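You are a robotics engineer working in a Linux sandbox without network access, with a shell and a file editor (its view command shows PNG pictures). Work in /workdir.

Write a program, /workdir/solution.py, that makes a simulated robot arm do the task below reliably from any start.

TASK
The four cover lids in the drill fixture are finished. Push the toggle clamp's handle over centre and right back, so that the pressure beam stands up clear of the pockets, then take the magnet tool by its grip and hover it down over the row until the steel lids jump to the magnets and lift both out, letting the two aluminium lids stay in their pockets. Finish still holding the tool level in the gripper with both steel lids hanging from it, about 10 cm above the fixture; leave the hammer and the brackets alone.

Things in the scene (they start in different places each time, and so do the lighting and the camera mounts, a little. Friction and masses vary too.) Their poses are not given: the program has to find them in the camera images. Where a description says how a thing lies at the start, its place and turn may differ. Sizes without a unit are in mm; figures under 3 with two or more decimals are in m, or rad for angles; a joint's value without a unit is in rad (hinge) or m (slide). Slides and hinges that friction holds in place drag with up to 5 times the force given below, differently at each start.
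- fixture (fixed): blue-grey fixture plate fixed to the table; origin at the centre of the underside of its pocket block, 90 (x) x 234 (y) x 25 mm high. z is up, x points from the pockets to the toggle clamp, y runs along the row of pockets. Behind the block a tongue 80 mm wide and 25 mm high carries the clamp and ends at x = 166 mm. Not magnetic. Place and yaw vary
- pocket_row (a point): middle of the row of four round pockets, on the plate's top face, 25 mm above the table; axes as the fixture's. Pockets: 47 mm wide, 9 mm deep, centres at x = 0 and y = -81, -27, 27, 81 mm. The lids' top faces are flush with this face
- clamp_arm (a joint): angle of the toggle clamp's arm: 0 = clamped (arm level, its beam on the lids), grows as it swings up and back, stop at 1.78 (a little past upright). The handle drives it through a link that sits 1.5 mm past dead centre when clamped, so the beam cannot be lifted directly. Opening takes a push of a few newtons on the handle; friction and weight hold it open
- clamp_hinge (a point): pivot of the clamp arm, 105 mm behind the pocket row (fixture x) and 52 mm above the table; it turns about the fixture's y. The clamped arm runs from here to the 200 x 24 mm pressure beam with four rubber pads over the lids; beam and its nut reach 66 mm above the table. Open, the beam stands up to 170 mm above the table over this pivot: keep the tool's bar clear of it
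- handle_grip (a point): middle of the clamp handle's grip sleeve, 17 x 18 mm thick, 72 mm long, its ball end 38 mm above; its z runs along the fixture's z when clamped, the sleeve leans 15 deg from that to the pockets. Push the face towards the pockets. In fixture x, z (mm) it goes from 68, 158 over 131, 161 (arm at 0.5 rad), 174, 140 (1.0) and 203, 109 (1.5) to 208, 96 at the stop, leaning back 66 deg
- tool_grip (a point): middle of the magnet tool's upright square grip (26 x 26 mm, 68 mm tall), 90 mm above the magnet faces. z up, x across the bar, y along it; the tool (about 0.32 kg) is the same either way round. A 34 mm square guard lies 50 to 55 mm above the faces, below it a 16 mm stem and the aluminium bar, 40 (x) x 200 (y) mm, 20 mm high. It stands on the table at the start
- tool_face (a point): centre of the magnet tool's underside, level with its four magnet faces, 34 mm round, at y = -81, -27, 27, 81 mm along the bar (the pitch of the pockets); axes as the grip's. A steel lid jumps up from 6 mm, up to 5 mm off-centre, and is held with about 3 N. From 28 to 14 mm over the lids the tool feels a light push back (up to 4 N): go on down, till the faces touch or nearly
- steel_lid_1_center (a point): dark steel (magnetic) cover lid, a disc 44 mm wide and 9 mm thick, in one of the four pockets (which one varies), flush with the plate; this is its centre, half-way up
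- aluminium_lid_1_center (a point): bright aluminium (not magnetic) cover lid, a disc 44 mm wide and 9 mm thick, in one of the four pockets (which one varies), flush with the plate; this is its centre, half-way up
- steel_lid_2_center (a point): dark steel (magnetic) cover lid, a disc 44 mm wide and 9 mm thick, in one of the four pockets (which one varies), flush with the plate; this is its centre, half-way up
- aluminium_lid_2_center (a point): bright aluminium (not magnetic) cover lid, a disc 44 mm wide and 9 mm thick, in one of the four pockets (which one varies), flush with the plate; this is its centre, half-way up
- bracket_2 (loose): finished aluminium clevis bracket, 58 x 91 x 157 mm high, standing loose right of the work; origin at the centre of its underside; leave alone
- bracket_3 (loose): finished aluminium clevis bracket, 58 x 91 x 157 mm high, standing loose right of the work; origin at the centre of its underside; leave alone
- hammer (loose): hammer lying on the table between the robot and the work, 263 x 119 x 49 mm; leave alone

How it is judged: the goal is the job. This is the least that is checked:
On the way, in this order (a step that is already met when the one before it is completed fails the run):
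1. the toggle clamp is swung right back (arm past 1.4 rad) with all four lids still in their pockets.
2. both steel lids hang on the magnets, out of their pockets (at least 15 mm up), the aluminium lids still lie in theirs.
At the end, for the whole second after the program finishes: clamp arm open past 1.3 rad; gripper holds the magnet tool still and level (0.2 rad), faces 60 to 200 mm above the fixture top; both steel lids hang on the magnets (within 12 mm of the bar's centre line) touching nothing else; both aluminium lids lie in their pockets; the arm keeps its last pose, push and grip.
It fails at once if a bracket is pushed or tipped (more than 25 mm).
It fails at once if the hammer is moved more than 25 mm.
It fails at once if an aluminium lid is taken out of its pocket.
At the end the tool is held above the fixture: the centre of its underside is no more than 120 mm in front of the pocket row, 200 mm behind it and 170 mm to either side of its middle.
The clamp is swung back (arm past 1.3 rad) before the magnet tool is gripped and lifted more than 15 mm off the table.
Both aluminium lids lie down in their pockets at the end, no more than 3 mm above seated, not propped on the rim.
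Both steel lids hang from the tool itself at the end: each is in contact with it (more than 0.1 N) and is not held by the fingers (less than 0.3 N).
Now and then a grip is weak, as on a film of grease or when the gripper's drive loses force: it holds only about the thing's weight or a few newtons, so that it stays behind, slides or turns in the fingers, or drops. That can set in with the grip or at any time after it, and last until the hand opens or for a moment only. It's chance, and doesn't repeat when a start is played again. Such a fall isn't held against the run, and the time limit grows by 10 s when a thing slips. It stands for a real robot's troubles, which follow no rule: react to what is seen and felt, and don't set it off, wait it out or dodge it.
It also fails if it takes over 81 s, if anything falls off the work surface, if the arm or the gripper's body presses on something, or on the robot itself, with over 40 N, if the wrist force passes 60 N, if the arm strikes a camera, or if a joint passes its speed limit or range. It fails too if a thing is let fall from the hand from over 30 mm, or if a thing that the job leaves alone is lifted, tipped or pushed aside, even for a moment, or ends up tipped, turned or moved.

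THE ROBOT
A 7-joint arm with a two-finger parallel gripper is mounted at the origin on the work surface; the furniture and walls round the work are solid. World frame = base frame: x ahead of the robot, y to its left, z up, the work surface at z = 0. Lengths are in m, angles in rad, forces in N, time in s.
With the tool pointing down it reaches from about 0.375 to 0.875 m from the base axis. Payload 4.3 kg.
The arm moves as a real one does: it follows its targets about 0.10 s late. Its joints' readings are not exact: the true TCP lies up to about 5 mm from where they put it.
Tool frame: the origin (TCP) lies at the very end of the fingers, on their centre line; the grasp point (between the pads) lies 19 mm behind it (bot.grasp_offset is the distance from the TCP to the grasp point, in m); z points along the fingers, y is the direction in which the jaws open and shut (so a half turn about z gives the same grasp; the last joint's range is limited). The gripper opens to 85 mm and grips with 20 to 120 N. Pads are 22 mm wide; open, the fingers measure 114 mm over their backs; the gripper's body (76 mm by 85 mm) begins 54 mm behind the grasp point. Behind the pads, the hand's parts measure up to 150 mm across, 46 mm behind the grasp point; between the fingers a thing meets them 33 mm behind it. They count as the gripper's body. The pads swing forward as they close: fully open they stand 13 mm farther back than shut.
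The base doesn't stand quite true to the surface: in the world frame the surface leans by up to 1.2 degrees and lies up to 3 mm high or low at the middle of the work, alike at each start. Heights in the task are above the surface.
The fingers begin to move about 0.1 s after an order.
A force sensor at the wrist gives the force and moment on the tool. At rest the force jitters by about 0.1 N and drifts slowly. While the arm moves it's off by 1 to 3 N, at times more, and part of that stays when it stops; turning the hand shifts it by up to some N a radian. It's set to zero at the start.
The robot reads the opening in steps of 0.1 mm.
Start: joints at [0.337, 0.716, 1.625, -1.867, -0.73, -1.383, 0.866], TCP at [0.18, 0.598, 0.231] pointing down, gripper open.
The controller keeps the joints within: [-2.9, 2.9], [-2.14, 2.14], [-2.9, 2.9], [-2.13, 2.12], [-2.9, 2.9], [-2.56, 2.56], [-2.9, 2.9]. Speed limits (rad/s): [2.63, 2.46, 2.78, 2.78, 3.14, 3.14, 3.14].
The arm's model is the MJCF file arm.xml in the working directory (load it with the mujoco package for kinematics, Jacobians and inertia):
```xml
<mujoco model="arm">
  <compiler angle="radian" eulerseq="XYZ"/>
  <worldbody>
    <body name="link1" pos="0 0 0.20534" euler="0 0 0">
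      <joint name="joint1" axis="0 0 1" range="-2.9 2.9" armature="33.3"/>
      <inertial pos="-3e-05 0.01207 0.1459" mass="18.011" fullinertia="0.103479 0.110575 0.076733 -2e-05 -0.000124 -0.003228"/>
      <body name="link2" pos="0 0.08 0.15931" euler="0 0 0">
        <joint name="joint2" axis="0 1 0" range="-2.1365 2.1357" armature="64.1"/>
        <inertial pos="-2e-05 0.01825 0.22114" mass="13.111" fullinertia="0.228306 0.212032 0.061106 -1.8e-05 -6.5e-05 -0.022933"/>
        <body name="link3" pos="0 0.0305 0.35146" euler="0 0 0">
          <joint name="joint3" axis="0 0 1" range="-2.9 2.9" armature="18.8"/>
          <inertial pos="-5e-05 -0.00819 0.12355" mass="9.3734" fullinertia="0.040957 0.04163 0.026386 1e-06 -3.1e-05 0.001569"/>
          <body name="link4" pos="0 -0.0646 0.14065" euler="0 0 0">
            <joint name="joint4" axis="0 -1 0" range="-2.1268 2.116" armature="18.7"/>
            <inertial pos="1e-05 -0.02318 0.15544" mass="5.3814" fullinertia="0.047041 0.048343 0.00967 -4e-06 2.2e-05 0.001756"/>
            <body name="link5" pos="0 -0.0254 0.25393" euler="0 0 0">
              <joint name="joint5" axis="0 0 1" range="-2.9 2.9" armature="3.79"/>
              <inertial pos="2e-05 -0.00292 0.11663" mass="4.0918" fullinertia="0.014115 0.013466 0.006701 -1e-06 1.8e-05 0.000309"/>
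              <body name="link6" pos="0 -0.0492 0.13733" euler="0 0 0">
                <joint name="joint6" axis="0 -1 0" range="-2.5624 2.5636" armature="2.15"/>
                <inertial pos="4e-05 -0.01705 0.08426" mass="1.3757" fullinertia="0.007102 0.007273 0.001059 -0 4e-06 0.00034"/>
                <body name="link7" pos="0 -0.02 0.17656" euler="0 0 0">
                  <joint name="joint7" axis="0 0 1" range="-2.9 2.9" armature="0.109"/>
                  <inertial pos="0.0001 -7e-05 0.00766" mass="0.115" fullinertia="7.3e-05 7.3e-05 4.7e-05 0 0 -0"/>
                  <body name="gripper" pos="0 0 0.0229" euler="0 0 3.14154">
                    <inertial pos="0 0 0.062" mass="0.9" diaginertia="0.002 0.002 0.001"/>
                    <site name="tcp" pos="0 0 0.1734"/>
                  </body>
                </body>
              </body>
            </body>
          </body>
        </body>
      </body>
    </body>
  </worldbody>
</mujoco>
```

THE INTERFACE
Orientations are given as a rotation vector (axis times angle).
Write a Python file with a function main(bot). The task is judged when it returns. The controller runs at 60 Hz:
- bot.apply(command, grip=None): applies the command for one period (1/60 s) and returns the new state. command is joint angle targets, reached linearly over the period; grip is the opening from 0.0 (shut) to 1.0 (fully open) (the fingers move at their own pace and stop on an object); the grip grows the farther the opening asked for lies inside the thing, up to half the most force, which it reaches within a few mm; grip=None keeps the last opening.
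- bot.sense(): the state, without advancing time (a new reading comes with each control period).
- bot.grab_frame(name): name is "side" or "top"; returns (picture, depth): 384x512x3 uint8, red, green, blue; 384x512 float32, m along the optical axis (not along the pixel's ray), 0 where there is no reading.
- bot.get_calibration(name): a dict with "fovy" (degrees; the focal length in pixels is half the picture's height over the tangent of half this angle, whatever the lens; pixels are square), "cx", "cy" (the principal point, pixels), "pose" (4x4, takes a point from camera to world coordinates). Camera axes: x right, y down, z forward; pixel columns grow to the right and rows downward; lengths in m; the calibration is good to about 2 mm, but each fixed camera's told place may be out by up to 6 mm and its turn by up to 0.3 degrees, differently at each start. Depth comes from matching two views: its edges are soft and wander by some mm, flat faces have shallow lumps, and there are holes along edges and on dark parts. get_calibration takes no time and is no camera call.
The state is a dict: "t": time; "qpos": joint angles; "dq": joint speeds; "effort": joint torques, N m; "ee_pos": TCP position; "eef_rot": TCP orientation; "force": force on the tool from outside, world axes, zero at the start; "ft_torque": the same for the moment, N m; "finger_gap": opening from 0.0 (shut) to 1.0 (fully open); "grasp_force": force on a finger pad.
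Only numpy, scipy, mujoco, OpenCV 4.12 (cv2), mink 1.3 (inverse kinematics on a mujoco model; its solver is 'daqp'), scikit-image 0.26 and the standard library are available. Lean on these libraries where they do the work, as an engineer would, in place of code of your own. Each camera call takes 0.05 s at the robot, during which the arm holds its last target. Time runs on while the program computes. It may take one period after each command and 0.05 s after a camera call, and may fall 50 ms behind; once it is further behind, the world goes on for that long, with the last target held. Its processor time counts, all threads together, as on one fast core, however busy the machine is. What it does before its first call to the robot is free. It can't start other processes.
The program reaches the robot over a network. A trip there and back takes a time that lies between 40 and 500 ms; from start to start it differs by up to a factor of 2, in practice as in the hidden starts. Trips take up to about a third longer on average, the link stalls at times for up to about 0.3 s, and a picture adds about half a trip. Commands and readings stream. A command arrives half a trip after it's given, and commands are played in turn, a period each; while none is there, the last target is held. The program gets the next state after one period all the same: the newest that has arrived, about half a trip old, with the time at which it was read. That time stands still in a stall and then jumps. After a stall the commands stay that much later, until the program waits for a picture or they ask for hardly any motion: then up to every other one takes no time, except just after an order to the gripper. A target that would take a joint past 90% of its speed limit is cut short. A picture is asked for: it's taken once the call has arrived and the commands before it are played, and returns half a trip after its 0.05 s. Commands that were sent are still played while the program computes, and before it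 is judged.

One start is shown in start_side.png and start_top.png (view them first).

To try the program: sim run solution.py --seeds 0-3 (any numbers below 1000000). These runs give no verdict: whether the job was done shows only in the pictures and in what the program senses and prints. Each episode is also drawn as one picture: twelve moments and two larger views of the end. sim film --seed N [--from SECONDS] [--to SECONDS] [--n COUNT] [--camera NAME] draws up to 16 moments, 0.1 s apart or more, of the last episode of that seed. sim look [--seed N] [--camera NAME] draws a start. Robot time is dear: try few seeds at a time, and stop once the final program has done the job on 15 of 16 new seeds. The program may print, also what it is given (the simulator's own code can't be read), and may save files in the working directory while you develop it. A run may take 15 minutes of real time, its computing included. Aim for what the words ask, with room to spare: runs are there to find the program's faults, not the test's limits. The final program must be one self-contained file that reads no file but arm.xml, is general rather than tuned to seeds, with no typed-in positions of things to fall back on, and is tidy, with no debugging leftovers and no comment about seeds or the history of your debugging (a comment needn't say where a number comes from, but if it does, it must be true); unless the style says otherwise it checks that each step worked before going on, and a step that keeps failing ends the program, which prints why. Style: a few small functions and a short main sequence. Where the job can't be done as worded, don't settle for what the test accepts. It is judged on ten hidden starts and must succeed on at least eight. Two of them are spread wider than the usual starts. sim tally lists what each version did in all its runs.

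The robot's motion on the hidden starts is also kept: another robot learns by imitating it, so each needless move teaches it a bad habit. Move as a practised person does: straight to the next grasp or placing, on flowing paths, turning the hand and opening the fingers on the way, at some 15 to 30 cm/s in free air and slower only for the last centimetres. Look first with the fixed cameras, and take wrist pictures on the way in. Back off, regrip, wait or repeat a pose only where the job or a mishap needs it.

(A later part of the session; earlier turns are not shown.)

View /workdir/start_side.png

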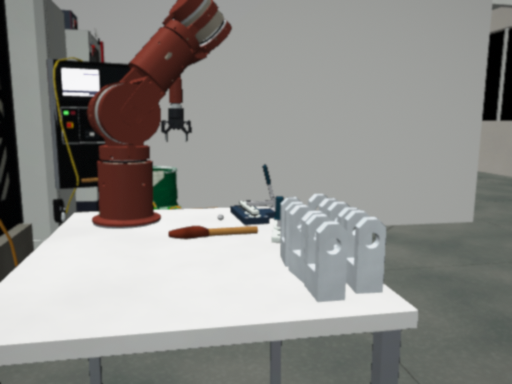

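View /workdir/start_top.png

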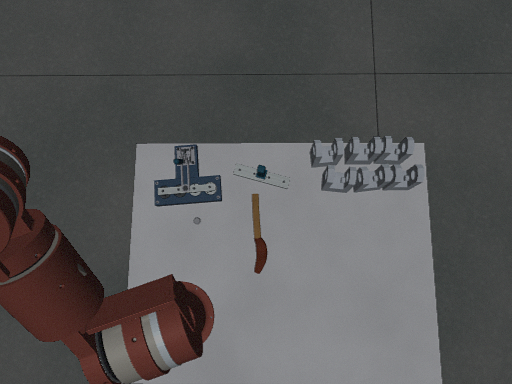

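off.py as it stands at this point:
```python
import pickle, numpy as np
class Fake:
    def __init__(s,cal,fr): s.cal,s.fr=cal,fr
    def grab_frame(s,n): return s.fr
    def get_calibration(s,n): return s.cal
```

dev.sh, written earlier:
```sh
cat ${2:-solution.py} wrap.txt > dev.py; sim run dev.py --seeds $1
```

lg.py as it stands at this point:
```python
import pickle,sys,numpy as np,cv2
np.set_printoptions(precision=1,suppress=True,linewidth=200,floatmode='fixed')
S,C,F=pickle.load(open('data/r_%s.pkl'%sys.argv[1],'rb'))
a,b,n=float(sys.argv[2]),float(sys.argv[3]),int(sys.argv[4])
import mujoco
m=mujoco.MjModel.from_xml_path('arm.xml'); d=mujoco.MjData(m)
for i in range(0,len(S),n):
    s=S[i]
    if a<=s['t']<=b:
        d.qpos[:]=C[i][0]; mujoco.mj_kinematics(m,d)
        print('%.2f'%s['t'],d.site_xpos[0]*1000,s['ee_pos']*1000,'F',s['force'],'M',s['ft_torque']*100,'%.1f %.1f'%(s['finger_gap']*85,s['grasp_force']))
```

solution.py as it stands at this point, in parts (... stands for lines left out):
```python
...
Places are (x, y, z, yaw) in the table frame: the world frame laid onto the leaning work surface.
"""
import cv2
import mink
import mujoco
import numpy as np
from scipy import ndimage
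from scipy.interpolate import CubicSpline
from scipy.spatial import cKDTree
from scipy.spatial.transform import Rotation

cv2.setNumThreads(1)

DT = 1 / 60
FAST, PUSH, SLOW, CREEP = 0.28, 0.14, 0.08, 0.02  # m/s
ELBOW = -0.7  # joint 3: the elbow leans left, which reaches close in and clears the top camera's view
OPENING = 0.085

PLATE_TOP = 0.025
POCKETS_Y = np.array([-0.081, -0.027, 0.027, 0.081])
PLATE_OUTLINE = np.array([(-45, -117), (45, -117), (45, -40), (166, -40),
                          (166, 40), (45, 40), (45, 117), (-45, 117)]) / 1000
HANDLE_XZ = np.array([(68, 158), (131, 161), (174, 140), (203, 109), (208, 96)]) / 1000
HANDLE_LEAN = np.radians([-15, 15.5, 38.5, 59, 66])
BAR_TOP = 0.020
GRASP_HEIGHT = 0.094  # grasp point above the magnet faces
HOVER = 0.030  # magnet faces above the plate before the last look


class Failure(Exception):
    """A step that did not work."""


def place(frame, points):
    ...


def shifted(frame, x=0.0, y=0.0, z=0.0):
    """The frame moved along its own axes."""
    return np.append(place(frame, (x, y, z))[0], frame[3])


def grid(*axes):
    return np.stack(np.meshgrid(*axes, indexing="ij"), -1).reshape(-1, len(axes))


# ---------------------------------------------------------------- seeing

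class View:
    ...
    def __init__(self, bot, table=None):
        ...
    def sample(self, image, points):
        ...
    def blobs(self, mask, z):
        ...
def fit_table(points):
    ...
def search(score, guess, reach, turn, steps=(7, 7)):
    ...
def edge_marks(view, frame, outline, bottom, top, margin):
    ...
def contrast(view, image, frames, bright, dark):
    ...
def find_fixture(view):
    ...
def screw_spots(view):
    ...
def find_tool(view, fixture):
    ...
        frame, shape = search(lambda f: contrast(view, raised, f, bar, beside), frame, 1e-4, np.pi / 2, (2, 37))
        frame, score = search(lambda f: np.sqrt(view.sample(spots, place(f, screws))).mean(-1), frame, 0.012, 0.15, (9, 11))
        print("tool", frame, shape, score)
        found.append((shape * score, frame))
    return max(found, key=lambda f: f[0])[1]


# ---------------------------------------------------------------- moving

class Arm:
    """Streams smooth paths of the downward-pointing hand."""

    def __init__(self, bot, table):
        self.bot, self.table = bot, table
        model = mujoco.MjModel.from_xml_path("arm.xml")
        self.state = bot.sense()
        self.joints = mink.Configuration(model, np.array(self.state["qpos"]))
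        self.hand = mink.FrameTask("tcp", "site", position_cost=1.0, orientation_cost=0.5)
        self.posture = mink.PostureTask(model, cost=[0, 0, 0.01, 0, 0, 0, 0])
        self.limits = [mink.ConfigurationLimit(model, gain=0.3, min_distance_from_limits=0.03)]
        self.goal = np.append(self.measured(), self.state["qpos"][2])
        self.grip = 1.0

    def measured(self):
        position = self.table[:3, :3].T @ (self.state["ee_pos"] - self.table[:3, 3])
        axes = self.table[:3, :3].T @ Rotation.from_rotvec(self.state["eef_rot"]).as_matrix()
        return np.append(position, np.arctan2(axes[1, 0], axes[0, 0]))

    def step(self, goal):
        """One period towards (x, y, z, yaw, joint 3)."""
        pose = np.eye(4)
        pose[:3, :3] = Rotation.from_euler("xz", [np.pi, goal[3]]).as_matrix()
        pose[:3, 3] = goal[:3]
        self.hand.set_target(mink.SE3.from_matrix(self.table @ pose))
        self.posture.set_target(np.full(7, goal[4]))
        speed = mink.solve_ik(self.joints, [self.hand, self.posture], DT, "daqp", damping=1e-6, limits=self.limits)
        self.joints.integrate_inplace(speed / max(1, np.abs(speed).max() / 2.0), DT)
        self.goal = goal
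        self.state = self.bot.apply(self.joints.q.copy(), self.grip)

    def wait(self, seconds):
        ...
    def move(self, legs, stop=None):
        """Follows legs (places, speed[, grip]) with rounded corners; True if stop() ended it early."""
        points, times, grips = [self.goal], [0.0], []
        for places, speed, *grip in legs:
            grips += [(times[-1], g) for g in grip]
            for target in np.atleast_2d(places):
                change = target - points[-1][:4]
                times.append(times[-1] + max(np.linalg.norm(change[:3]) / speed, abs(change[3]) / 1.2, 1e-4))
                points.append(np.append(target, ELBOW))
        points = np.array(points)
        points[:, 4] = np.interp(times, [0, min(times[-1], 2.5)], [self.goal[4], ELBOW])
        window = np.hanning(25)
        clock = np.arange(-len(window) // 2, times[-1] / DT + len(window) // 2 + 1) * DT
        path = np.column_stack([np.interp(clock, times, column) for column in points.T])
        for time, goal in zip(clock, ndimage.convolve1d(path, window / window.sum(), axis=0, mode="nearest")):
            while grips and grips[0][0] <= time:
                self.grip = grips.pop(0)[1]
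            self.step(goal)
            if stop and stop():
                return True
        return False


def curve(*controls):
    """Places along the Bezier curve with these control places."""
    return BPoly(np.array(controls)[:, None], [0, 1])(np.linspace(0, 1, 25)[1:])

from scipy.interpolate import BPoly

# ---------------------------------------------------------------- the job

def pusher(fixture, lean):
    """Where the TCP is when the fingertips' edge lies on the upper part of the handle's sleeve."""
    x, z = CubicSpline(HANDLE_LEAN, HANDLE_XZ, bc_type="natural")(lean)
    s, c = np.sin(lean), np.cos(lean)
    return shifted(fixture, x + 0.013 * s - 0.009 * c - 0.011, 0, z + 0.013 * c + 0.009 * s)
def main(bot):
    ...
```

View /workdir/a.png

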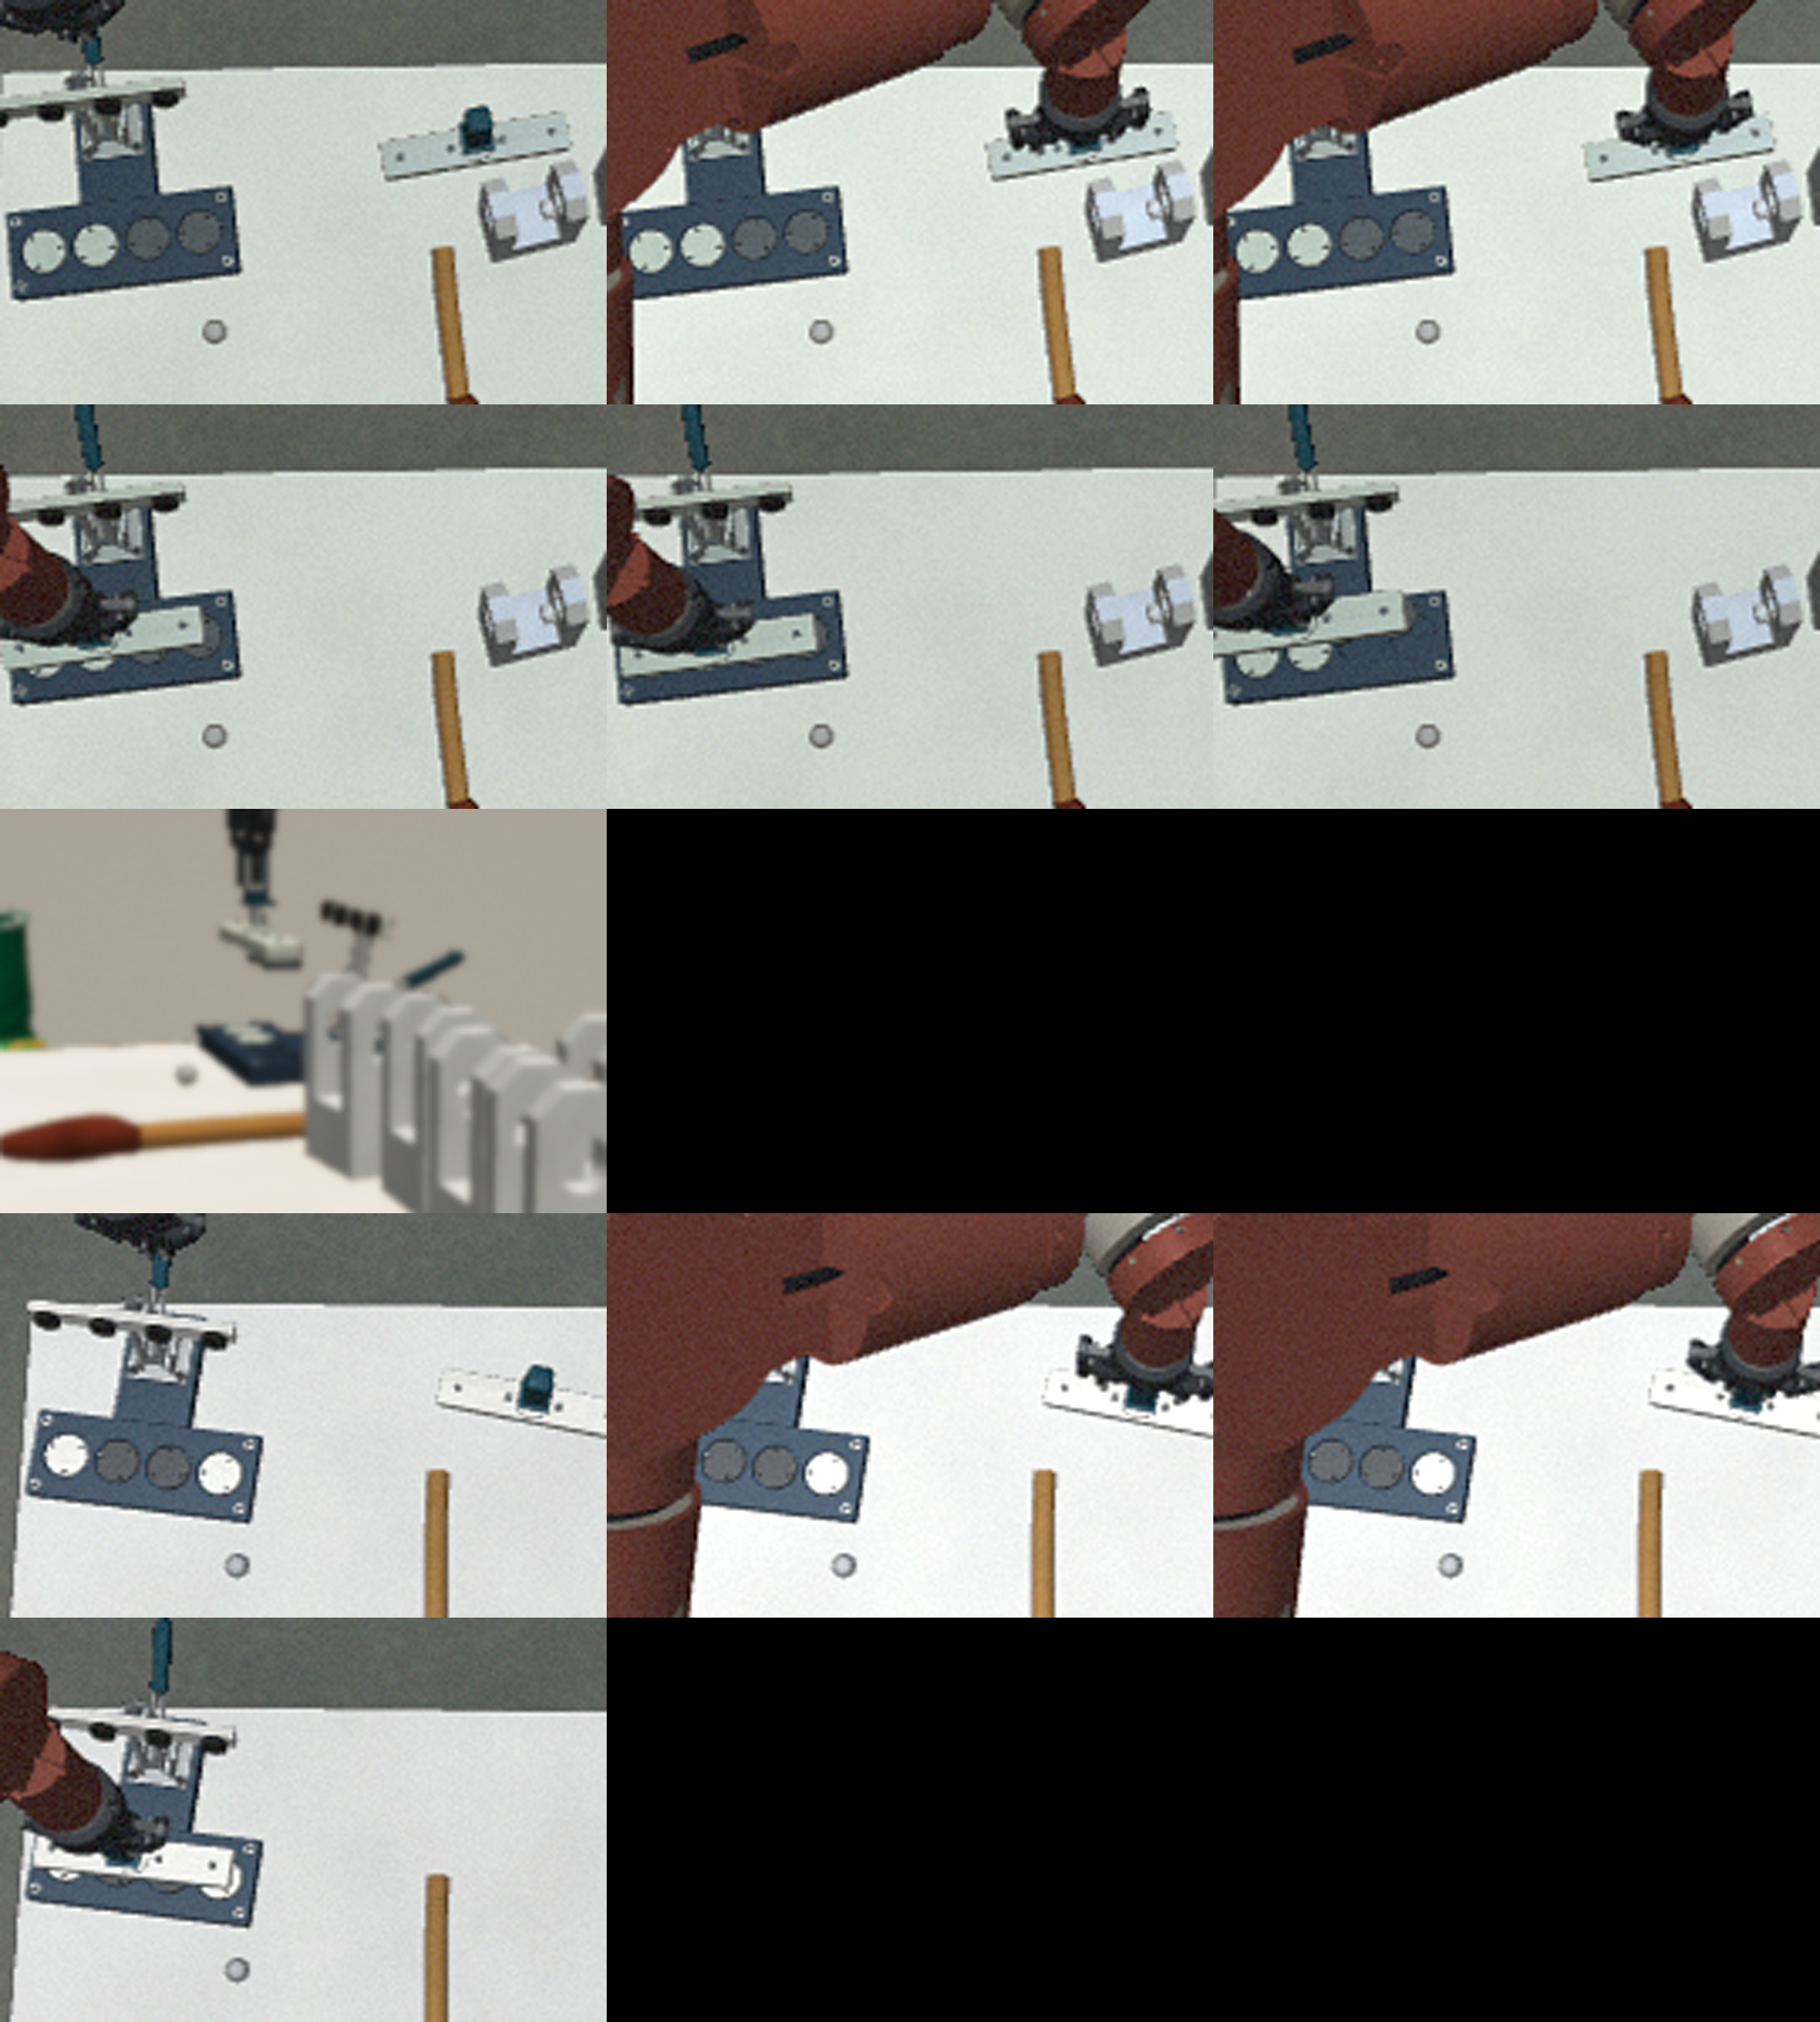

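```bash
cd /workdir; for a in "66879 15.6 17.3" "44585 16.2 18"; do python lg.py $a 1 | sed 's/[][]/ /g' | awk '{printf "%s z%s F%s Mx%s g%s | ", $1,$7,$11,$13,$17; if(NR%4==0)print ""}'; echo; done
cat > t2.py <<'E'
from off import *; import solution as S, sys
np.set_printoptions(precision=3,suppress=True)
for a in sys.argv[1:]:
    St,C,F=pickle.load(open('data/r_%s.pkl'%a,'rb'))
    v0=S.View(Fake(F[0][3],F[0][2])); fx=S.find_fixture(v0)
    V=[S.View(Fake(f[3],f[2]),v0.table) for f in F if f[0]=='top']
    for v in V[:2]:
        p=v.cloud[v.valid]-fx[:3]; c,s=np.cos(fx[3]),np.sin(fx[3]); x=c*p[:,0]+s*p[:,1]-.105; y=-s*p[:,0]+c*p[:,1]; z=p[:,2]-.052
        k=(abs(abs(y)-.065)<.03)&(abs(np.hypot(x,z)-.108)<.018)&(z>-.005)
        print(k.sum(),np.percentile(np.arctan2(z,-x)[k],[10,50,90]))
    for v in V[1::5]:
        print(v.sample(v.colour,S.place(S.shifted(fx,x=-.015),S.grid([0,-.02],S.POCKETS_Y,[.025]))))
    v=V[4]
    for z in (.075,):
        print(np.median(v.sample(v.height,S.place(fx,S.grid(np.linspace(-.01,.01,5),np.linspace(-.085,-.05,8),[z])))), np.median(v.sample(v.height,S.place(fx,S.grid(np.linspace(-.035,-.028,3),np.linspace(-.1,.0,12),[.025])))))
E
python t2.py 66879 44585
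```

```text
15.61 z130.5 F-4.3 Mx-0.2 g59.4 | 15.62 z130.5 F-4.2 Mx-1.2 g59.4 | 15.64 z130.4 F-4.2 Mx-0.4 g59.4 | 15.66 z130.3 F-4.2 Mx-1.8 g59.4 | 
15.68 z130.2 F-4.2 Mx-1.1 g59.4 | 15.69 z130.1 F-4.4 Mx-1.4 g59.4 | 15.71 z130.0 F-4.4 Mx-0.1 g59.4 | 15.72 z129.9 F-4.3 Mx1.8 g59.4 | 
15.73 z129.8 F-4.4 Mx-0.5 g59.4 | 15.74 z129.7 F-4.3 Mx1.6 g59.4 | 15.76 z129.5 F-4.3 Mx-1.1 g59.4 | 15.79 z129.0 F-4.3 Mx-3.4 g59.4 | 
15.80 z128.9 F-4.3 Mx-0.2 g59.4 | 15.82 z128.5 F-4.4 Mx-2.7 g59.4 | 15.83 z128.0 F-4.1 Mx-3.7 g59.4 | 15.86 z127.2 F-3.9 Mx-2.3 g59.4 | 
15.88 z126.6 F-3.0 Mx-11.5 g59.5 | 15.88 z126.3 F-0.7 Mx-4.4 g59.8 | 15.90 z125.5 F0.3 Mx-31.3 g59.9 | 15.92 z124.7 F1.6 Mx-43.3 g60.0 | 
15.93 z123.9 F1.6 Mx-32.6 g60.0 | 15.96 z122.6 F0.4 Mx-29.7 g59.9 | 15.97 z121.6 F-0.4 Mx-22.1 g59.9 | 15.98 z121.1 F0.7 Mx-19.3 g59.9 | 
15.99 z120.7 F2.0 Mx-31.3 g60.1 | 16.01 z119.7 F1.7 Mx-30.9 g60.0 | 16.03 z118.2 F0.4 Mx-24.7 g60.0 | 16.05 z117.3 F1.8 Mx-26.9 g60.0 | 
16.07 z115.8 F1.6 Mx-39.5 g60.1 | 16.09 z114.9 F1.0 Mx-27.2 g60.1 | 16.10 z114.4 F0.7 Mx-27.8 g60.1 | 16.12 z113.5 F-0.2 Mx-24.9 g60.0 | 
16.13 z112.7 F-0.8 Mx-19.4 g59.9 | 16.16 z111.5 F-1.1 Mx-14.7 g59.8 | 16.18 z110.7 F-1.5 Mx-13.7 g59.8 | 16.19 z110.0 F-2.4 Mx-12.3 g59.7 | 
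16.21 z109.3 F-2.7 Mx-11.8 g59.6 | 16.23 z108.7 F-3.0 Mx-9.2 g59.6 | 16.24 z108.2 F-3.5 Mx-5.5 g59.5 | 16.26 z107.8 F-3.6 Mx-2.9 g59.5 | 
16.27 z107.4 F-4.0 Mx-3.5 g59.5 | 16.29 z107.0 F-3.9 Mx-4.0 g59.4 | 16.31 z106.8 F-4.3 Mx-2.8 g59.4 | 16.32 z106.6 F-4.4 Mx-3.4 g59.4 | 
16.34 z106.4 F-4.3 Mx-3.1 g59.4 | 16.36 z106.3 F-4.5 Mx-5.9 g59.4 | 16.38 z106.2 F-4.6 Mx-7.9 g59.3 | 16.39 z106.2 F-4.8 Mx-0.2 g59.3 | 
16.40 z106.1 F-4.9 Mx-1.8 g59.3 | 16.42 z106.1 F-4.9 Mx-1.5 g59.3 | 16.44 z106.1 F-4.6 Mx-0.0 g59.3 | 16.46 z106.0 F-5.0 Mx-1.9 g59.3 | 
16.48 z106.0 F-5.1 Mx-2.3 g59.3 | 16.49 z106.0 F-4.9 Mx-3.3 g59.3 | 16.51 z105.9 F-4.8 Mx0.0 g59.3 | 16.52 z105.9 F-5.0 Mx0.1 g59.3 | 
16.53 z105.8 F-4.9 Mx2.0 g59.3 | 16.55 z105.7 F-4.9 Mx0.4 g59.3 | 16.57 z105.6 F-4.9 Mx0.8 g59.3 | 16.59 z105.4 F-4.8 Mx3.4 g59.3 | 
16.61 z105.2 F-5.0 Mx5.8 g59.2 | 16.62 z105.1 F-4.9 Mx4.1 g59.2 | 16.64 z104.9 F-5.0 Mx6.0 g59.2 | 16.66 z104.7 F-5.1 Mx9.1 g59.2 | 
16.68 z104.5 F-5.1 Mx5.1 g59.2 | 16.69 z104.2 F-5.1 Mx6.1 g59.2 | 16.71 z104.0 F-5.5 Mx6.3 g59.2 | 16.73 z103.8 F-5.8 Mx7.4 g59.1 | 
16.74 z103.6 F-5.8 Mx11.4 g59.2 | 16.75 z103.5 F-2.6 Mx21.7 g59.5 | 16.75 z103.5 F-2.6 Mx21.7 g59.5 | 16.77 z103.2 F-5.7 Mx11.1 g59.2 | 
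16.78 z103.0 F-6.2 Mx-32.1 g59.3 | 16.82 z102.5 F-5.7 Mx3.1 g59.3 | 16.84 z102.3 F-5.6 Mx4.3 g59.3 | 16.86 z102.1 F-5.7 Mx7.4 g59.3 | 
16.87 z102.0 F-5.7 Mx7.7 g59.3 | 16.88 z101.8 F-5.5 Mx4.9 g59.3 | 16.90 z101.6 F-5.6 Mx6.2 g59.3 | 16.92 z101.4 F-5.5 Mx8.4 g59.3 | 
16.93 z101.3 F-5.4 Mx5.4 g59.3 | 16.95 z101.1 F-5.3 Mx5.4 g59.3 | 16.97 z100.9 F-5.2 Mx8.0 g59.3 | 16.99 z100.7 F-5.3 Mx6.9 g59.3 | 
17.01 z100.5 F-5.4 Mx7.8 g59.3 | 17.02 z100.4 F-5.3 Mx7.1 g59.3 | 17.04 z100.2 F-5.4 Mx6.0 g59.3 | 17.06 z100.1 F-5.5 Mx8.0 g59.3 | 
17.07 z99.9 F-5.6 Mx6.7 g59.3 | 17.09 z99.8 F-5.5 Mx8.6 g59.3 | 17.11 z99.6 F-5.4 Mx7.3 g59.3 | 17.12 z99.5 F-5.5 Mx6.6 g59.3 | 
17.13 z99.4 F-5.4 Mx6.6 g59.3 | 17.15 z99.2 F-5.5 Mx6.7 g59.3 | 17.16 z99.1 F-5.3 Mx6.3 g59.3 | 17.18 z99.0 F-5.5 Mx8.1 g59.3 | 
17.21 z98.7 F-5.6 Mx7.4 g59.3 | 17.23 z98.5 F-5.7 Mx7.0 g59.3 | 17.24 z98.3 F-4.6 Mx13.3 g59.5 | 17.26 z98.2 F0.2 Mx-5.4 g60.1 | 
17.27 z98.0 F7.8 Mx9.4 g60.9 | 
16.20 z127.0 F-3.6 Mx-6.2 g59.0 | 16.22 z126.8 F-3.3 Mx-5.9 g59.0 | 16.23 z126.6 F-3.3 Mx-5.9 g59.0 | 16.23 z126.6 F-3.3 Mx-5.9 g59.0 | 
16.24 z126.2 F-2.8 Mx-6.9 g59.0 | 16.26 z125.8 F-2.9 Mx-5.0 g59.0 | 16.27 z125.3 F-1.6 Mx-3.4 g59.1 | 16.32 z123.8 F2.5 Mx-10.3 g59.5 | 
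16.33 z123.1 F2.0 Mx-3.7 g59.5 | 16.35 z122.3 F1.4 Mx-4.1 g59.5 | 16.37 z121.6 F0.6 Mx-0.6 g59.5 | 16.38 z120.8 F-0.0 Mx1.3 g59.5 | 
16.40 z120.1 F1.8 Mx2.0 g59.6 | 16.40 z120.1 F1.8 Mx2.0 g59.6 | 16.40 z120.1 F1.8 Mx2.0 g59.6 | 16.40 z120.1 F1.8 Mx2.0 g59.6 | 
16.40 z120.1 F1.8 Mx2.0 g59.6 | 16.48 z116.0 F3.0 Mx0.6 g59.7 | 16.49 z115.6 F3.3 Mx1.5 g59.7 | 16.49 z115.6 F3.3 Mx1.5 g59.7 | 
16.49 z115.6 F3.3 Mx1.5 g59.7 | 16.51 z114.8 F2.9 Mx1.9 g59.7 | 16.52 z113.9 F2.1 Mx3.3 g59.7 | 16.54 z113.0 F1.4 Mx5.2 g59.7 | 
16.60 z110.0 F-1.0 Mx6.2 g59.5 | 16.62 z109.3 F-2.0 Mx9.1 g59.4 | 16.62 z108.9 F-2.2 Mx10.7 g59.4 | 16.62 z108.9 F-2.2 Mx10.7 g59.4 | 
16.64 z108.3 F-2.2 Mx13.0 g59.3 | 16.66 z107.7 F-2.5 Mx11.9 g59.2 | 16.68 z107.2 F-2.6 Mx10.3 g59.2 | 16.71 z106.4 F-3.3 Mx5.8 g59.2 | 
16.73 z106.1 F-3.6 Mx1.4 g59.2 | 16.74 z105.8 F-3.5 Mx-0.8 g59.2 | 16.76 z105.5 F-3.7 Mx-7.0 g59.1 | 16.77 z105.4 F-3.8 Mx-10.5 g59.1 | 
16.78 z105.1 F-4.0 Mx-15.8 g59.1 | 16.80 z104.9 F-4.1 Mx-13.8 g59.0 | 16.82 z104.8 F-4.2 Mx-13.5 g59.0 | 16.84 z104.5 F-4.2 Mx-9.4 g59.0 | 
16.86 z104.4 F-4.1 Mx-9.7 g59.0 | 16.88 z104.3 F-4.1 Mx-9.1 g59.0 | 16.89 z104.2 F-4.2 Mx-9.7 g59.0 | 16.90 z104.2 F-4.2 Mx-9.3 g59.0 | 
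16.92 z104.1 F-4.4 Mx-9.1 g59.0 | 16.93 z104.0 F-4.4 Mx-12.2 g59.0 | 16.95 z103.9 F-4.5 Mx-8.5 g59.0 | 16.98 z103.7 F-4.5 Mx-8.2 g59.0 | 
16.99 z103.6 F-4.4 Mx-7.6 g59.0 | 17.01 z103.5 F-4.4 Mx-8.8 g59.0 | 17.02 z103.3 F-4.3 Mx-6.2 g59.0 | 17.03 z103.3 F-4.2 Mx-6.7 g59.0 | 
17.05 z103.1 F-4.4 Mx-6.8 g59.1 | 17.07 z102.9 F-4.7 Mx-4.6 g59.1 | 17.08 z102.7 F-4.4 Mx-4.4 g59.1 | 17.12 z102.3 F-5.0 Mx-4.3 g59.1 | 
17.13 z102.1 F-4.9 Mx-3.5 g59.1 | 17.15 z101.9 F-4.7 Mx-4.5 g59.4 | 17.16 z101.8 F-1.9 Mx-4.7 g60.0 | 17.17 z101.7 F-4.6 Mx-2.6 g59.6 | 
17.18 z101.5 F-5.0 Mx-4.0 g59.6 | 17.20 z101.3 F-5.1 Mx-5.5 g59.6 | 17.22 z101.1 F-5.0 Mx-4.3 g59.6 | 17.23 z100.9 F-4.9 Mx-6.2 g59.6 | 
17.25 z100.7 F-4.9 Mx-6.1 g59.6 | 17.27 z100.5 F-5.0 Mx-5.9 g59.6 | 17.28 z100.3 F-5.0 Mx-4.5 g59.6 | 17.29 z100.2 F-5.1 Mx-7.1 g59.6 | 
17.30 z100.1 F-5.1 Mx-4.4 g59.6 | 17.32 z99.9 F-5.0 Mx-2.8 g59.6 | 17.33 z99.7 F-5.2 Mx-7.6 g59.6 | 17.35 z99.6 F-5.2 Mx-3.7 g59.6 | 
17.40 z99.1 F-5.1 Mx-5.0 g59.6 | 17.42 z98.9 F-5.3 Mx-6.3 g59.6 | 17.43 z98.7 F-5.3 Mx-9.0 g59.6 | 17.45 z98.6 F-5.2 Mx-7.9 g59.6 | 
17.47 z98.4 F-5.1 Mx-7.7 g59.6 | 17.48 z98.2 F-5.4 Mx-7.1 g59.6 | 17.50 z98.1 F-5.2 Mx-7.6 g59.6 | 17.52 z97.9 F-5.5 Mx-6.6 g59.6 | 
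17.53 z97.8 F-5.7 Mx-6.4 g59.6 | 17.55 z97.6 F-5.5 Mx-6.9 g59.6 | 17.57 z97.4 F-3.1 Mx1.3 g59.9 | 17.58 z97.3 F1.6 Mx12.7 g60.5 | 

fixture [0.416 0.054 0.    0.108] 0.3504336
22 [-0.046 -0.038 -0.01 ]
110 [1.569 1.64  1.732]
[[0.401 0.427 0.456]
 [0.406 0.436 0.469]
 [0.856 0.901 0.883]
 [0.839 0.881 0.862]
 [0.276 0.337 0.428]
 [0.274 0.338 0.418]
 [0.26  0.314 0.406]
 [0.243 0.32  0.396]]
[[0.283 0.331 0.415]
 [0.27  0.33  0.407]
 [0.863 0.905 0.895]
 [0.846 0.886 0.869]
 [0.258 0.33  0.414]
 [0.26  0.332 0.392]
 [0.262 0.328 0.409]
 [0.26  0.327 0.392]]
0.076643586 0.02400115
fixture [ 0.435  0.052  0.    -0.118] 0.31773463
56 [-0.044 -0.026  0.   ]
128 [1.566 1.638 1.716]
[[1.102 1.102 1.102]
 [0.438 0.454 0.458]
 [0.42  0.442 0.454]
 [0.905 0.902 0.892]
 [0.345 0.425 0.502]
 [0.353 0.42  0.499]
 [0.342 0.415 0.491]
 [0.349 0.43  0.497]]
0.07955325 0.027690627
```

```bash
cd /workdir; python - <<'E'
s=open('solution.py').read()
s=s.replace("from scipy.interpolate import CubicSpline","from scipy.interpolate import BPoly, CubicSpline")
s=s.replace("FAST, PUSH, SLOW, CREEP = 0.28, 0.14, 0.08, 0.02  # m/s","FAST, STEADY, SLOW, CREEP = 0.27, 0.15, 0.05, 0.012  # m/s")
s=s.replace('''GRASP_HEIGHT = 0.094  # grasp point above the magnet faces
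HOVER = 0.030  # magnet faces above the plate before the last look
''','''BAR_OUTLINE = np.array([(-20, -100), (20, -100), (20, 100), (-20, 100)]) / 1000
GRASP_HEIGHT = 0.079  # TCP above the magnet faces
HOVER = 0.042  # magnet faces above the plate for the last look
PUSH_BACK = 0.027  # magnet faces above the lids when their push back is first felt
PICK_GAP = 0.0025
LIFT = 0.100
''')
s=s.replace('''def grid(*axes)''','''def within(frame, points):
    """Points of the table frame, in the upright frame."""
    return place((0, 0, 0, -frame[3]), points - frame[:3])


def grid(*axes)''')
s=s.replace('''# ---------------------------------------------------------------- moving''','''def find_held_tool(view, expected, fixture):
    """The frame of the tool in the hand, from the end of its bar that the hand leaves in view."""
    side = np.sign(within(expected, view.eye)[0, 1])
    top = grid(np.linspace(-0.008, 0.008, 5), side * np.linspace(0.052, 0.085, 9), [BAR_TOP])
    plate = grid(np.linspace(-0.038, -0.03, 3), np.linspace(-0.1, 0.1, 25), [PLATE_TOP])
    bias = np.median(view.sample(view.height, place(fixture, plate))) - PLATE_TOP
    sag = expected[2] + BAR_TOP + bias - np.median(view.sample(view.height, place(expected, top)))
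    if abs(sag) > 0.007:
        expected = shifted(expected, z=-sag)
    inside, outside = edge_marks(view, expected, BAR_OUTLINE, 0.001, BAR_TOP, 0.002)
    seen = (side * inside[:, 1] > 0.045) | (inside[:, 0] < -0.015)
    soft, spots = cv2.GaussianBlur(view.grey, (0, 0), 0.7), screw_spots(view)
    screw = [(0, side * POCKETS_Y[-1], BAR_TOP + 0.001)]

    def score(frames):
        return (contrast(view, soft, frames, inside[seen], outside[seen])
                + view.sample(spots, place(frames, screw))[:, 0])

    frame, quality = search(score, expected, 0.018, 0.03, (13, 5))
    print("held", within(expected, frame[:3]), frame[3] - expected[3], quality, "sag", sag)
    return frame


def clamp_angle(view, fixture):
    """The clamp arm's angle, from where the wings of its beam lie about the hinge."""
    x, y, z = (within(fixture, view.cloud[view.valid]) - HINGE).T
    beam = (np.abs(np.abs(y) - 0.065) < 0.03) & (np.abs(np.hypot(x, z) - 0.108) < 0.018) & (z > -0.005)
    return np.percentile(np.arctan2(z, -x)[beam], 80) if beam.sum() > 15 else 0.0


def pocket_colours(view, fixture):
    """The colour of each pocket's front part, and of the plate just before it."""
    def colours(x):
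        patches = np.array([place(fixture, grid(x, y + np.linspace(-0.007, 0.007, 5), [PLATE_TOP])) for y in POCKETS_Y])
        return view.sample(view.colour, patches).mean(1)
    return colours([-0.017, -0.015, -0.013]), colours([-0.037, -0.034, -0.031])


def obstacles(view, fixture, tool):
    """A search tree of what stands on the table, the open clamp included and the tool left out."""
    solid = cv2.erode((view.height > 0.016).astype(np.uint8), np.ones((2, 2))) > 0
    points = view.cloud[solid & (view.height < 0.175)]
    x, y, _ = np.abs(within(tool, points)).T
    is_tool = ((x < 0.032) & (y < 0.112) & (points[:, 2] < tool[2] + 0.035)) | (np.hypot(x, y) < 0.04)
    x, y, _ = within(fixture, points).T
    is_fixture = (np.abs(x - 0.1) < 0.18) & (np.abs(y) < 0.135)
    points = points[~is_tool & ~is_fixture]
    columns = np.vstack([points * (1, 1, share) for share in np.linspace(0.2, 1, 7)])
    plate = grid(np.linspace(-0.045, 0.045, 7), np.linspace(-0.117, 0.117, 17), [PLATE_TOP])
    clamp = grid(np.linspace(0.065, 0.166, 8), [-0.035, 0, 0.035], [PLATE_TOP, 0.05])
    lever = grid([0.1, 0.13], [-0.015, 0.015], np.linspace(0.05, 0.16, 8))
    beam = grid([0.09, 0.115, 0.14], np.linspace(-0.1, 0.1, 15), [0.14, 0.17])
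    points = np.vstack([columns, place(fixture, np.vstack([plate, clamp, lever, beam]))])
    return cKDTree(np.unique(np.round(points / 0.008), axis=0) * 0.008)


# ---------------------------------------------------------------- moving''')
s=s.replace("BAR_TOP = 0.020\n","HINGE = np.array([0.105, 0, 0.052])\nBAR_TOP = 0.020\n")
s=s.replace("np.hanning(25)","np.hanning(29)")
s=s[:s.index("\nfrom scipy.interpolate import BPoly\n")]
s+='''

HAND = np.vstack([grid([-0.012, 0.012], [-0.045, 0.045], [0, 0.03]),
                  grid([-0.02, 0.02], [-0.075, -0.05, 0.05, 0.075], [0.065]),
                  grid([-0.038, 0.038], [-0.04, 0, 0.04], [0.073, 0.11])])
HAND_AND_TOOL = np.vstack([HAND, grid([-0.02, 0.02], np.linspace(-0.1, 0.1, 7), [-GRASP_HEIGHT])])


def route(start, end, body, things, rise, drop):
    """A short curve that leaves upward, arrives downward and keeps the body's points off the things."""
    def cost(path):
        gaps, _ = things.query(place(path[::2], body), distance_upper_bound=0.04)
        crowding = np.clip(0.04 - gaps.min(1), 0, None) / 0.04
        return np.linalg.norm(np.diff(path[:, :3], axis=0), axis=1).sum() + 0.5 * (crowding ** 3).sum()

    first, last = shifted(start, z=rise), shifted(end, z=drop)
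    bows = grid([-0.15, -0.075, 0, 0.075, 0.15], [-0.1, 0, 0.1], [0, 0.08, 0.3], [0])
    return min((curve(start, first, (first + last) / 2 + bow, last, end) for bow in bows), key=cost)


# ---------------------------------------------------------------- the job

def pusher(fixture, lean):
    """Where the TCP is when the fingertips' edge lies on the upper part of the handle's sleeve."""
    x, z = CubicSpline(HANDLE_LEAN, HANDLE_XZ, bc_type="natural")(lean)
    s, c = np.sin(lean), np.cos(lean)
    return shifted(fixture, x + 0.013 * s - 0.009 * c - 0.011, 0, z + 0.013 * c + 0.009 * s)


def open_clamp(arm, fixture):
    """Pushes the handle back along its arc with the nearly shut fingers; returns a view of the result."""
    def arc(first, last):
        return [pusher(fixture, lean) for lean in np.radians(np.linspace(first, last, 12))]

    def at_stop():
        return arm.push() > 9 and arm.goal[2] < pusher(fixture, np.radians(55))[2]

    front = shifted(pusher(fixture, HANDLE_LEAN[0]), x=-0.025)
    swing = curve(arm.goal[:4], shifted(front, -0.01, 0.15, 0.03), shifted(front, -0.06), front)
    arm.tare()
    arm.move([(swing[:19], FAST, 0.12), (swing[19:], STEADY), (arc(-10, 56), STEADY), (arc(56, 61), SLOW),
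              (arc(61, 64.5), CREEP)], at_stop)
    view = View(arm.bot, arm.seen_table)
    angle = clamp_angle(view, fixture)
    print("clamp", angle, arm.state["t"])
    if angle < 1.45:
        raise Failure("the clamp did not open")
    return view


def take_tool(arm, tool, things):
    """Grips the tool's upright with the jaws along the bar."""
    grasp = shifted(tool, z=GRASP_HEIGHT)
    clear = shifted(arm.goal[:4], z=0.025)
    path = route(clear, shifted(grasp, z=0.06), HAND, things, 0.10, 0.12)
    arm.move([(clear, STEADY), (path[:4], FAST), (path[4:], FAST, 0.75), (grasp, STEADY)])
    arm.tare()
    arm.grip = 0.0
    for _ in range(70):
        arm.step(arm.goal)
        if arm.holds():
            return
    raise Failure("no grip")


def carry(arm, fixture, things):
    hover = shifted(fixture, z=PLATE_TOP + HOVER + GRASP_HEIGHT)
    clear = shifted(arm.goal[:4], z=0.04)
    path = route(clear, hover, HAND_AND_TOOL, things, 0.04, 0.005)
    arm.move([(clear, STEADY), (path[:20], FAST), (path[20:], STEADY)])
    arm.wait(0.1)


def lower(arm, fixture, tool):
    """Lines the magnets up with the pockets and lowers them until they nearly touch the lids."""
    start = arm.goal.copy()
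    shift = np.append(fixture - tool, 0) * (1, 1, 0, 1, 0)
    floor = start[2] - (tool[2] - PLATE_TOP)
    arm.tare()
    z, time, felt, before = start[2], 0, False, arm.measured()[2]
    while z > floor + PICK_GAP:
        time += DT
        z -= DT * min(SLOW, 0.15 * time, 0.005 + 5 * (z - floor - PICK_GAP))
        goal = start + shift * np.sin(min(time / 0.6, 1) * np.pi / 2) ** 2
        goal[2] = z
        arm.step(goal)
        now = arm.measured()[2]
        if not felt and arm.push() > 2:
            felt = True
            print("felt", now - PUSH_BACK - floor, before - now)
            if before - now < 0.003:
                floor += np.clip(now - PUSH_BACK - floor, -0.004, 0.006)
        if arm.push() > 14:
            break
        before = now
    arm.wait(0.25)


def main(bot):
    view = View(bot)
    fixture = find_fixture(view)
    tool = find_tool(view, fixture)
    things = obstacles(view, fixture, tool)
    arm = Arm(bot, view.table, fixture)
    view = open_clamp(arm, fixture)
    print(*pocket_colours(view, fixture), sep="\\n")
    take_tool(arm, tool, things)
    carry(arm, fixture, things)
    held = find_held_tool(View(bot, view.table), shifted(arm.goal[:4], z=-GRASP_HEIGHT), fixture)
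    lower(arm, fixture, held)
    here = arm.goal[:4]
    arm.move([(shifted(here, z=0.015), SLOW), (shifted(here, z=LIFT), STEADY)])
    arm.wait(0.1)
    view = View(bot, view.table)
    print(*pocket_colours(view, fixture), sep="\\n")
    find_held_tool(view, shifted(fixture, z=PLATE_TOP + PICK_GAP + LIFT), fixture)
'''
s=s.replace('''    def __init__(self, bot, table):
        self.bot, self.table = bot, table
''','''    def __init__(self, bot, table, work):
        self.bot, self.seen_table, self.table = bot, table, table.copy()
        # The surface lies nearer to z = 0 than the camera's height is known, so trust that more.
        self.table[2, 3] -= 0.7 * (table[2, :2] @ work[:2] + table[2, 3])
''')
s=s.replace('''    def step(self, goal):''','''    def tare(self):
        self.rest = self.state["force"][2]

    def push(self):
        """The upward force on the hand since the last tare."""
        return self.state["force"][2] - self.rest

    def holds(self):
        return self.state["grasp_force"] > 30 and 0.02 < self.state["finger_gap"] * OPENING < 0.032

    def step(self, goal):''')
open('solution.py','w').write(s)
E
sh dev.sh 0-5 | grep -v '^ *\[*\[0\.\|drawn'
```

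```text
seed 0: ran (16.94 s, 0.15 s of it while the program computed)
  peaks (forces smoothed over 0.04 s; joint_speed as a share of its limit): {'wrist_N': 7.48, 'joint_speed': 0.36}
  printed:
    log 44585
    fixture [ 0.4351  0.0519  0.     -0.1184] 0.31773463
    tool [ 0.5045 -0.3574  0.     -0.1999] 0.82794094 0.5821786
    tool [0.515  0.0412 0.     1.0048] 0.34650767 0.57110155
    clamp 1.6932203215056425 5.4333
    [[1.088  1.0835 1.0833]
     [1.0247 1.0169 1.0059]]
    held [[ 0.0046 -0.001   0.    ]] -0.009375000000000008 0.64009404 sag -0.006583213165402418
    felt -0.00015424577597475397 0.0010079725043035115
    [[1.0864 1.0853 1.0823]
     [1.024  1.0182 1.0078]]
    held [[0.0023 0.0014 0.    ]] -0.009374999999999994 0.63218516 sag -0.0033902814239263612
seed 1: ran (16.0 s, 0.15 s of it while the program computed)
  peaks (forces smoothed over 0.04 s; joint_speed as a share of its limit): {'wrist_N': 9.96, 'joint_speed': 0.42}
  printed:
    log 66879
    fixture [0.4158 0.0538 0.     0.1082] 0.3504336
    tool [ 0.5144 -0.3157  0.      0.1484] 0.76289093 0.5079768
    tool [0.4945 0.0744 0.     1.0129] 0.27995563 0.4909889
    clamp 1.6073906527465074 5.2917
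    held [[0.0063 0.008  0.    ]] -0.028124999999999983 0.4663057 sag -0.005037087306380278
    felt 0.0032630682334267858 0.0009357504922870019
    held [[-0.0009 -0.0012  0.    ]] -0.0028125000000000094 0.448441 sag -0.007976218089461334
seed 2: ran (16.19 s, 0.15 s of it while the program computed)
  peaks (forces smoothed over 0.04 s; joint_speed as a share of its limit): {'wrist_N': 11.55, 'joint_speed': 0.39}
  printed:
    log 34116
    fixture [ 0.4273 -0.0097  0.     -0.1001] 0.32065696
    tool [ 0.5256 -0.3055  0.      0.3483] 0.7144492 0.5234152
    tool [ 0.5058 -0.019   0.      1.0517] 0.33791912 0.53986186
    clamp 1.6143928407098544 5.6333
    held [[0.0033 0.0005 0.    ]] 0.0 0.5000757 sag -0.0005842515379190505
    felt 0.000477268077978682 0.001510747585193678
    held [[ 0.0002 -0.0021  0.    ]] -0.024375000000000008 0.45253557 sag -0.0003224918246269304
seed 3: ran (17.05 s, 0.15 s of it while the program computed)
  peaks (forces smoothed over 0.04 s; joint_speed as a share of its limit): {'wrist_N': 7.32, 'joint_speed': 0.43}
  printed:
    log 93636
    fixture [ 0.4211 -0.0111  0.      0.0132] 0.31817335
    tool [ 0.4079 -0.4421  0.      0.0088] 0.8539777 0.53730154
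    tool [0.5012 0.0036 0.     0.8877] 0.3546644 0.44521534
    clamp 1.5943228339548232 5.5583
    held [[ 0.0048 -0.0027  0.    ]] -0.002812499999999999 0.5082519 sag -0.0042741366773843825
    felt 0.005974112146318378 0.002823871672930578
    held [[-0.0025 -0.0017  0.    ]] -0.01875 0.50218934 sag -0.004344896376132973
seed 4: ran (16.52 s, 0.07 s of it while the program computed)
  peaks (forces smoothed over 0.04 s; joint_speed as a share of its limit): {'wrist_N': 9.79, 'joint_speed': 0.58}
  printed:
    log 71590
    fixture [ 0.4089 -0.0882  0.     -0.1058] 0.29929054
    tool [ 0.4753 -0.4552  0.     -0.0751] 0.7661401 0.57564306
    tool [ 0.4911 -0.0861  0.      0.7812] 0.31821263 0.37567702
    clamp 1.601126842808043 5.7667
    [[1.0259 0.9955 1.0115]
    held [[0.0067 0.003  0.    ]] -0.016875 0.5475994 sag -0.0016201001703739226
    felt 0.002682782554130736 0.0009164009994002964
    [[1.0224 0.9998 1.0112]
    held [[-0.0006  0.0001  0.    ]] -0.013124999999999998 0.55342925 sag -0.004008154347538956
seed 5: ran (16.27 s, 0.08 s of it while the program computed)
  peaks (forces smoothed over 0.04 s; joint_speed as a share of its limit): {'wrist_N': 8.99, 'joint_speed': 0.53}
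  printed:
    log 55348
    fixture [ 0.4249 -0.0956  0.     -0.0517] 0.27941108
    tool [ 0.4925 -0.3644  0.      0.2887] 0.82934827 0.5371007
    tool [ 0.5022 -0.1034  0.      1.0739] 0.31280386 0.49459267
    clamp 1.6447711422598918 6.0583
    held [[0.0027 0.002  0.    ]] 0.0018750000000000017 0.51466745 sag -0.0010683697760105193
    felt 0.0007151136998722052 0.0009283875920154672
    held [[ 0.0015 -0.0027  0.    ]] -0.013124999999999998 0.49606726 sag -0.00185294911265374
6 run
```

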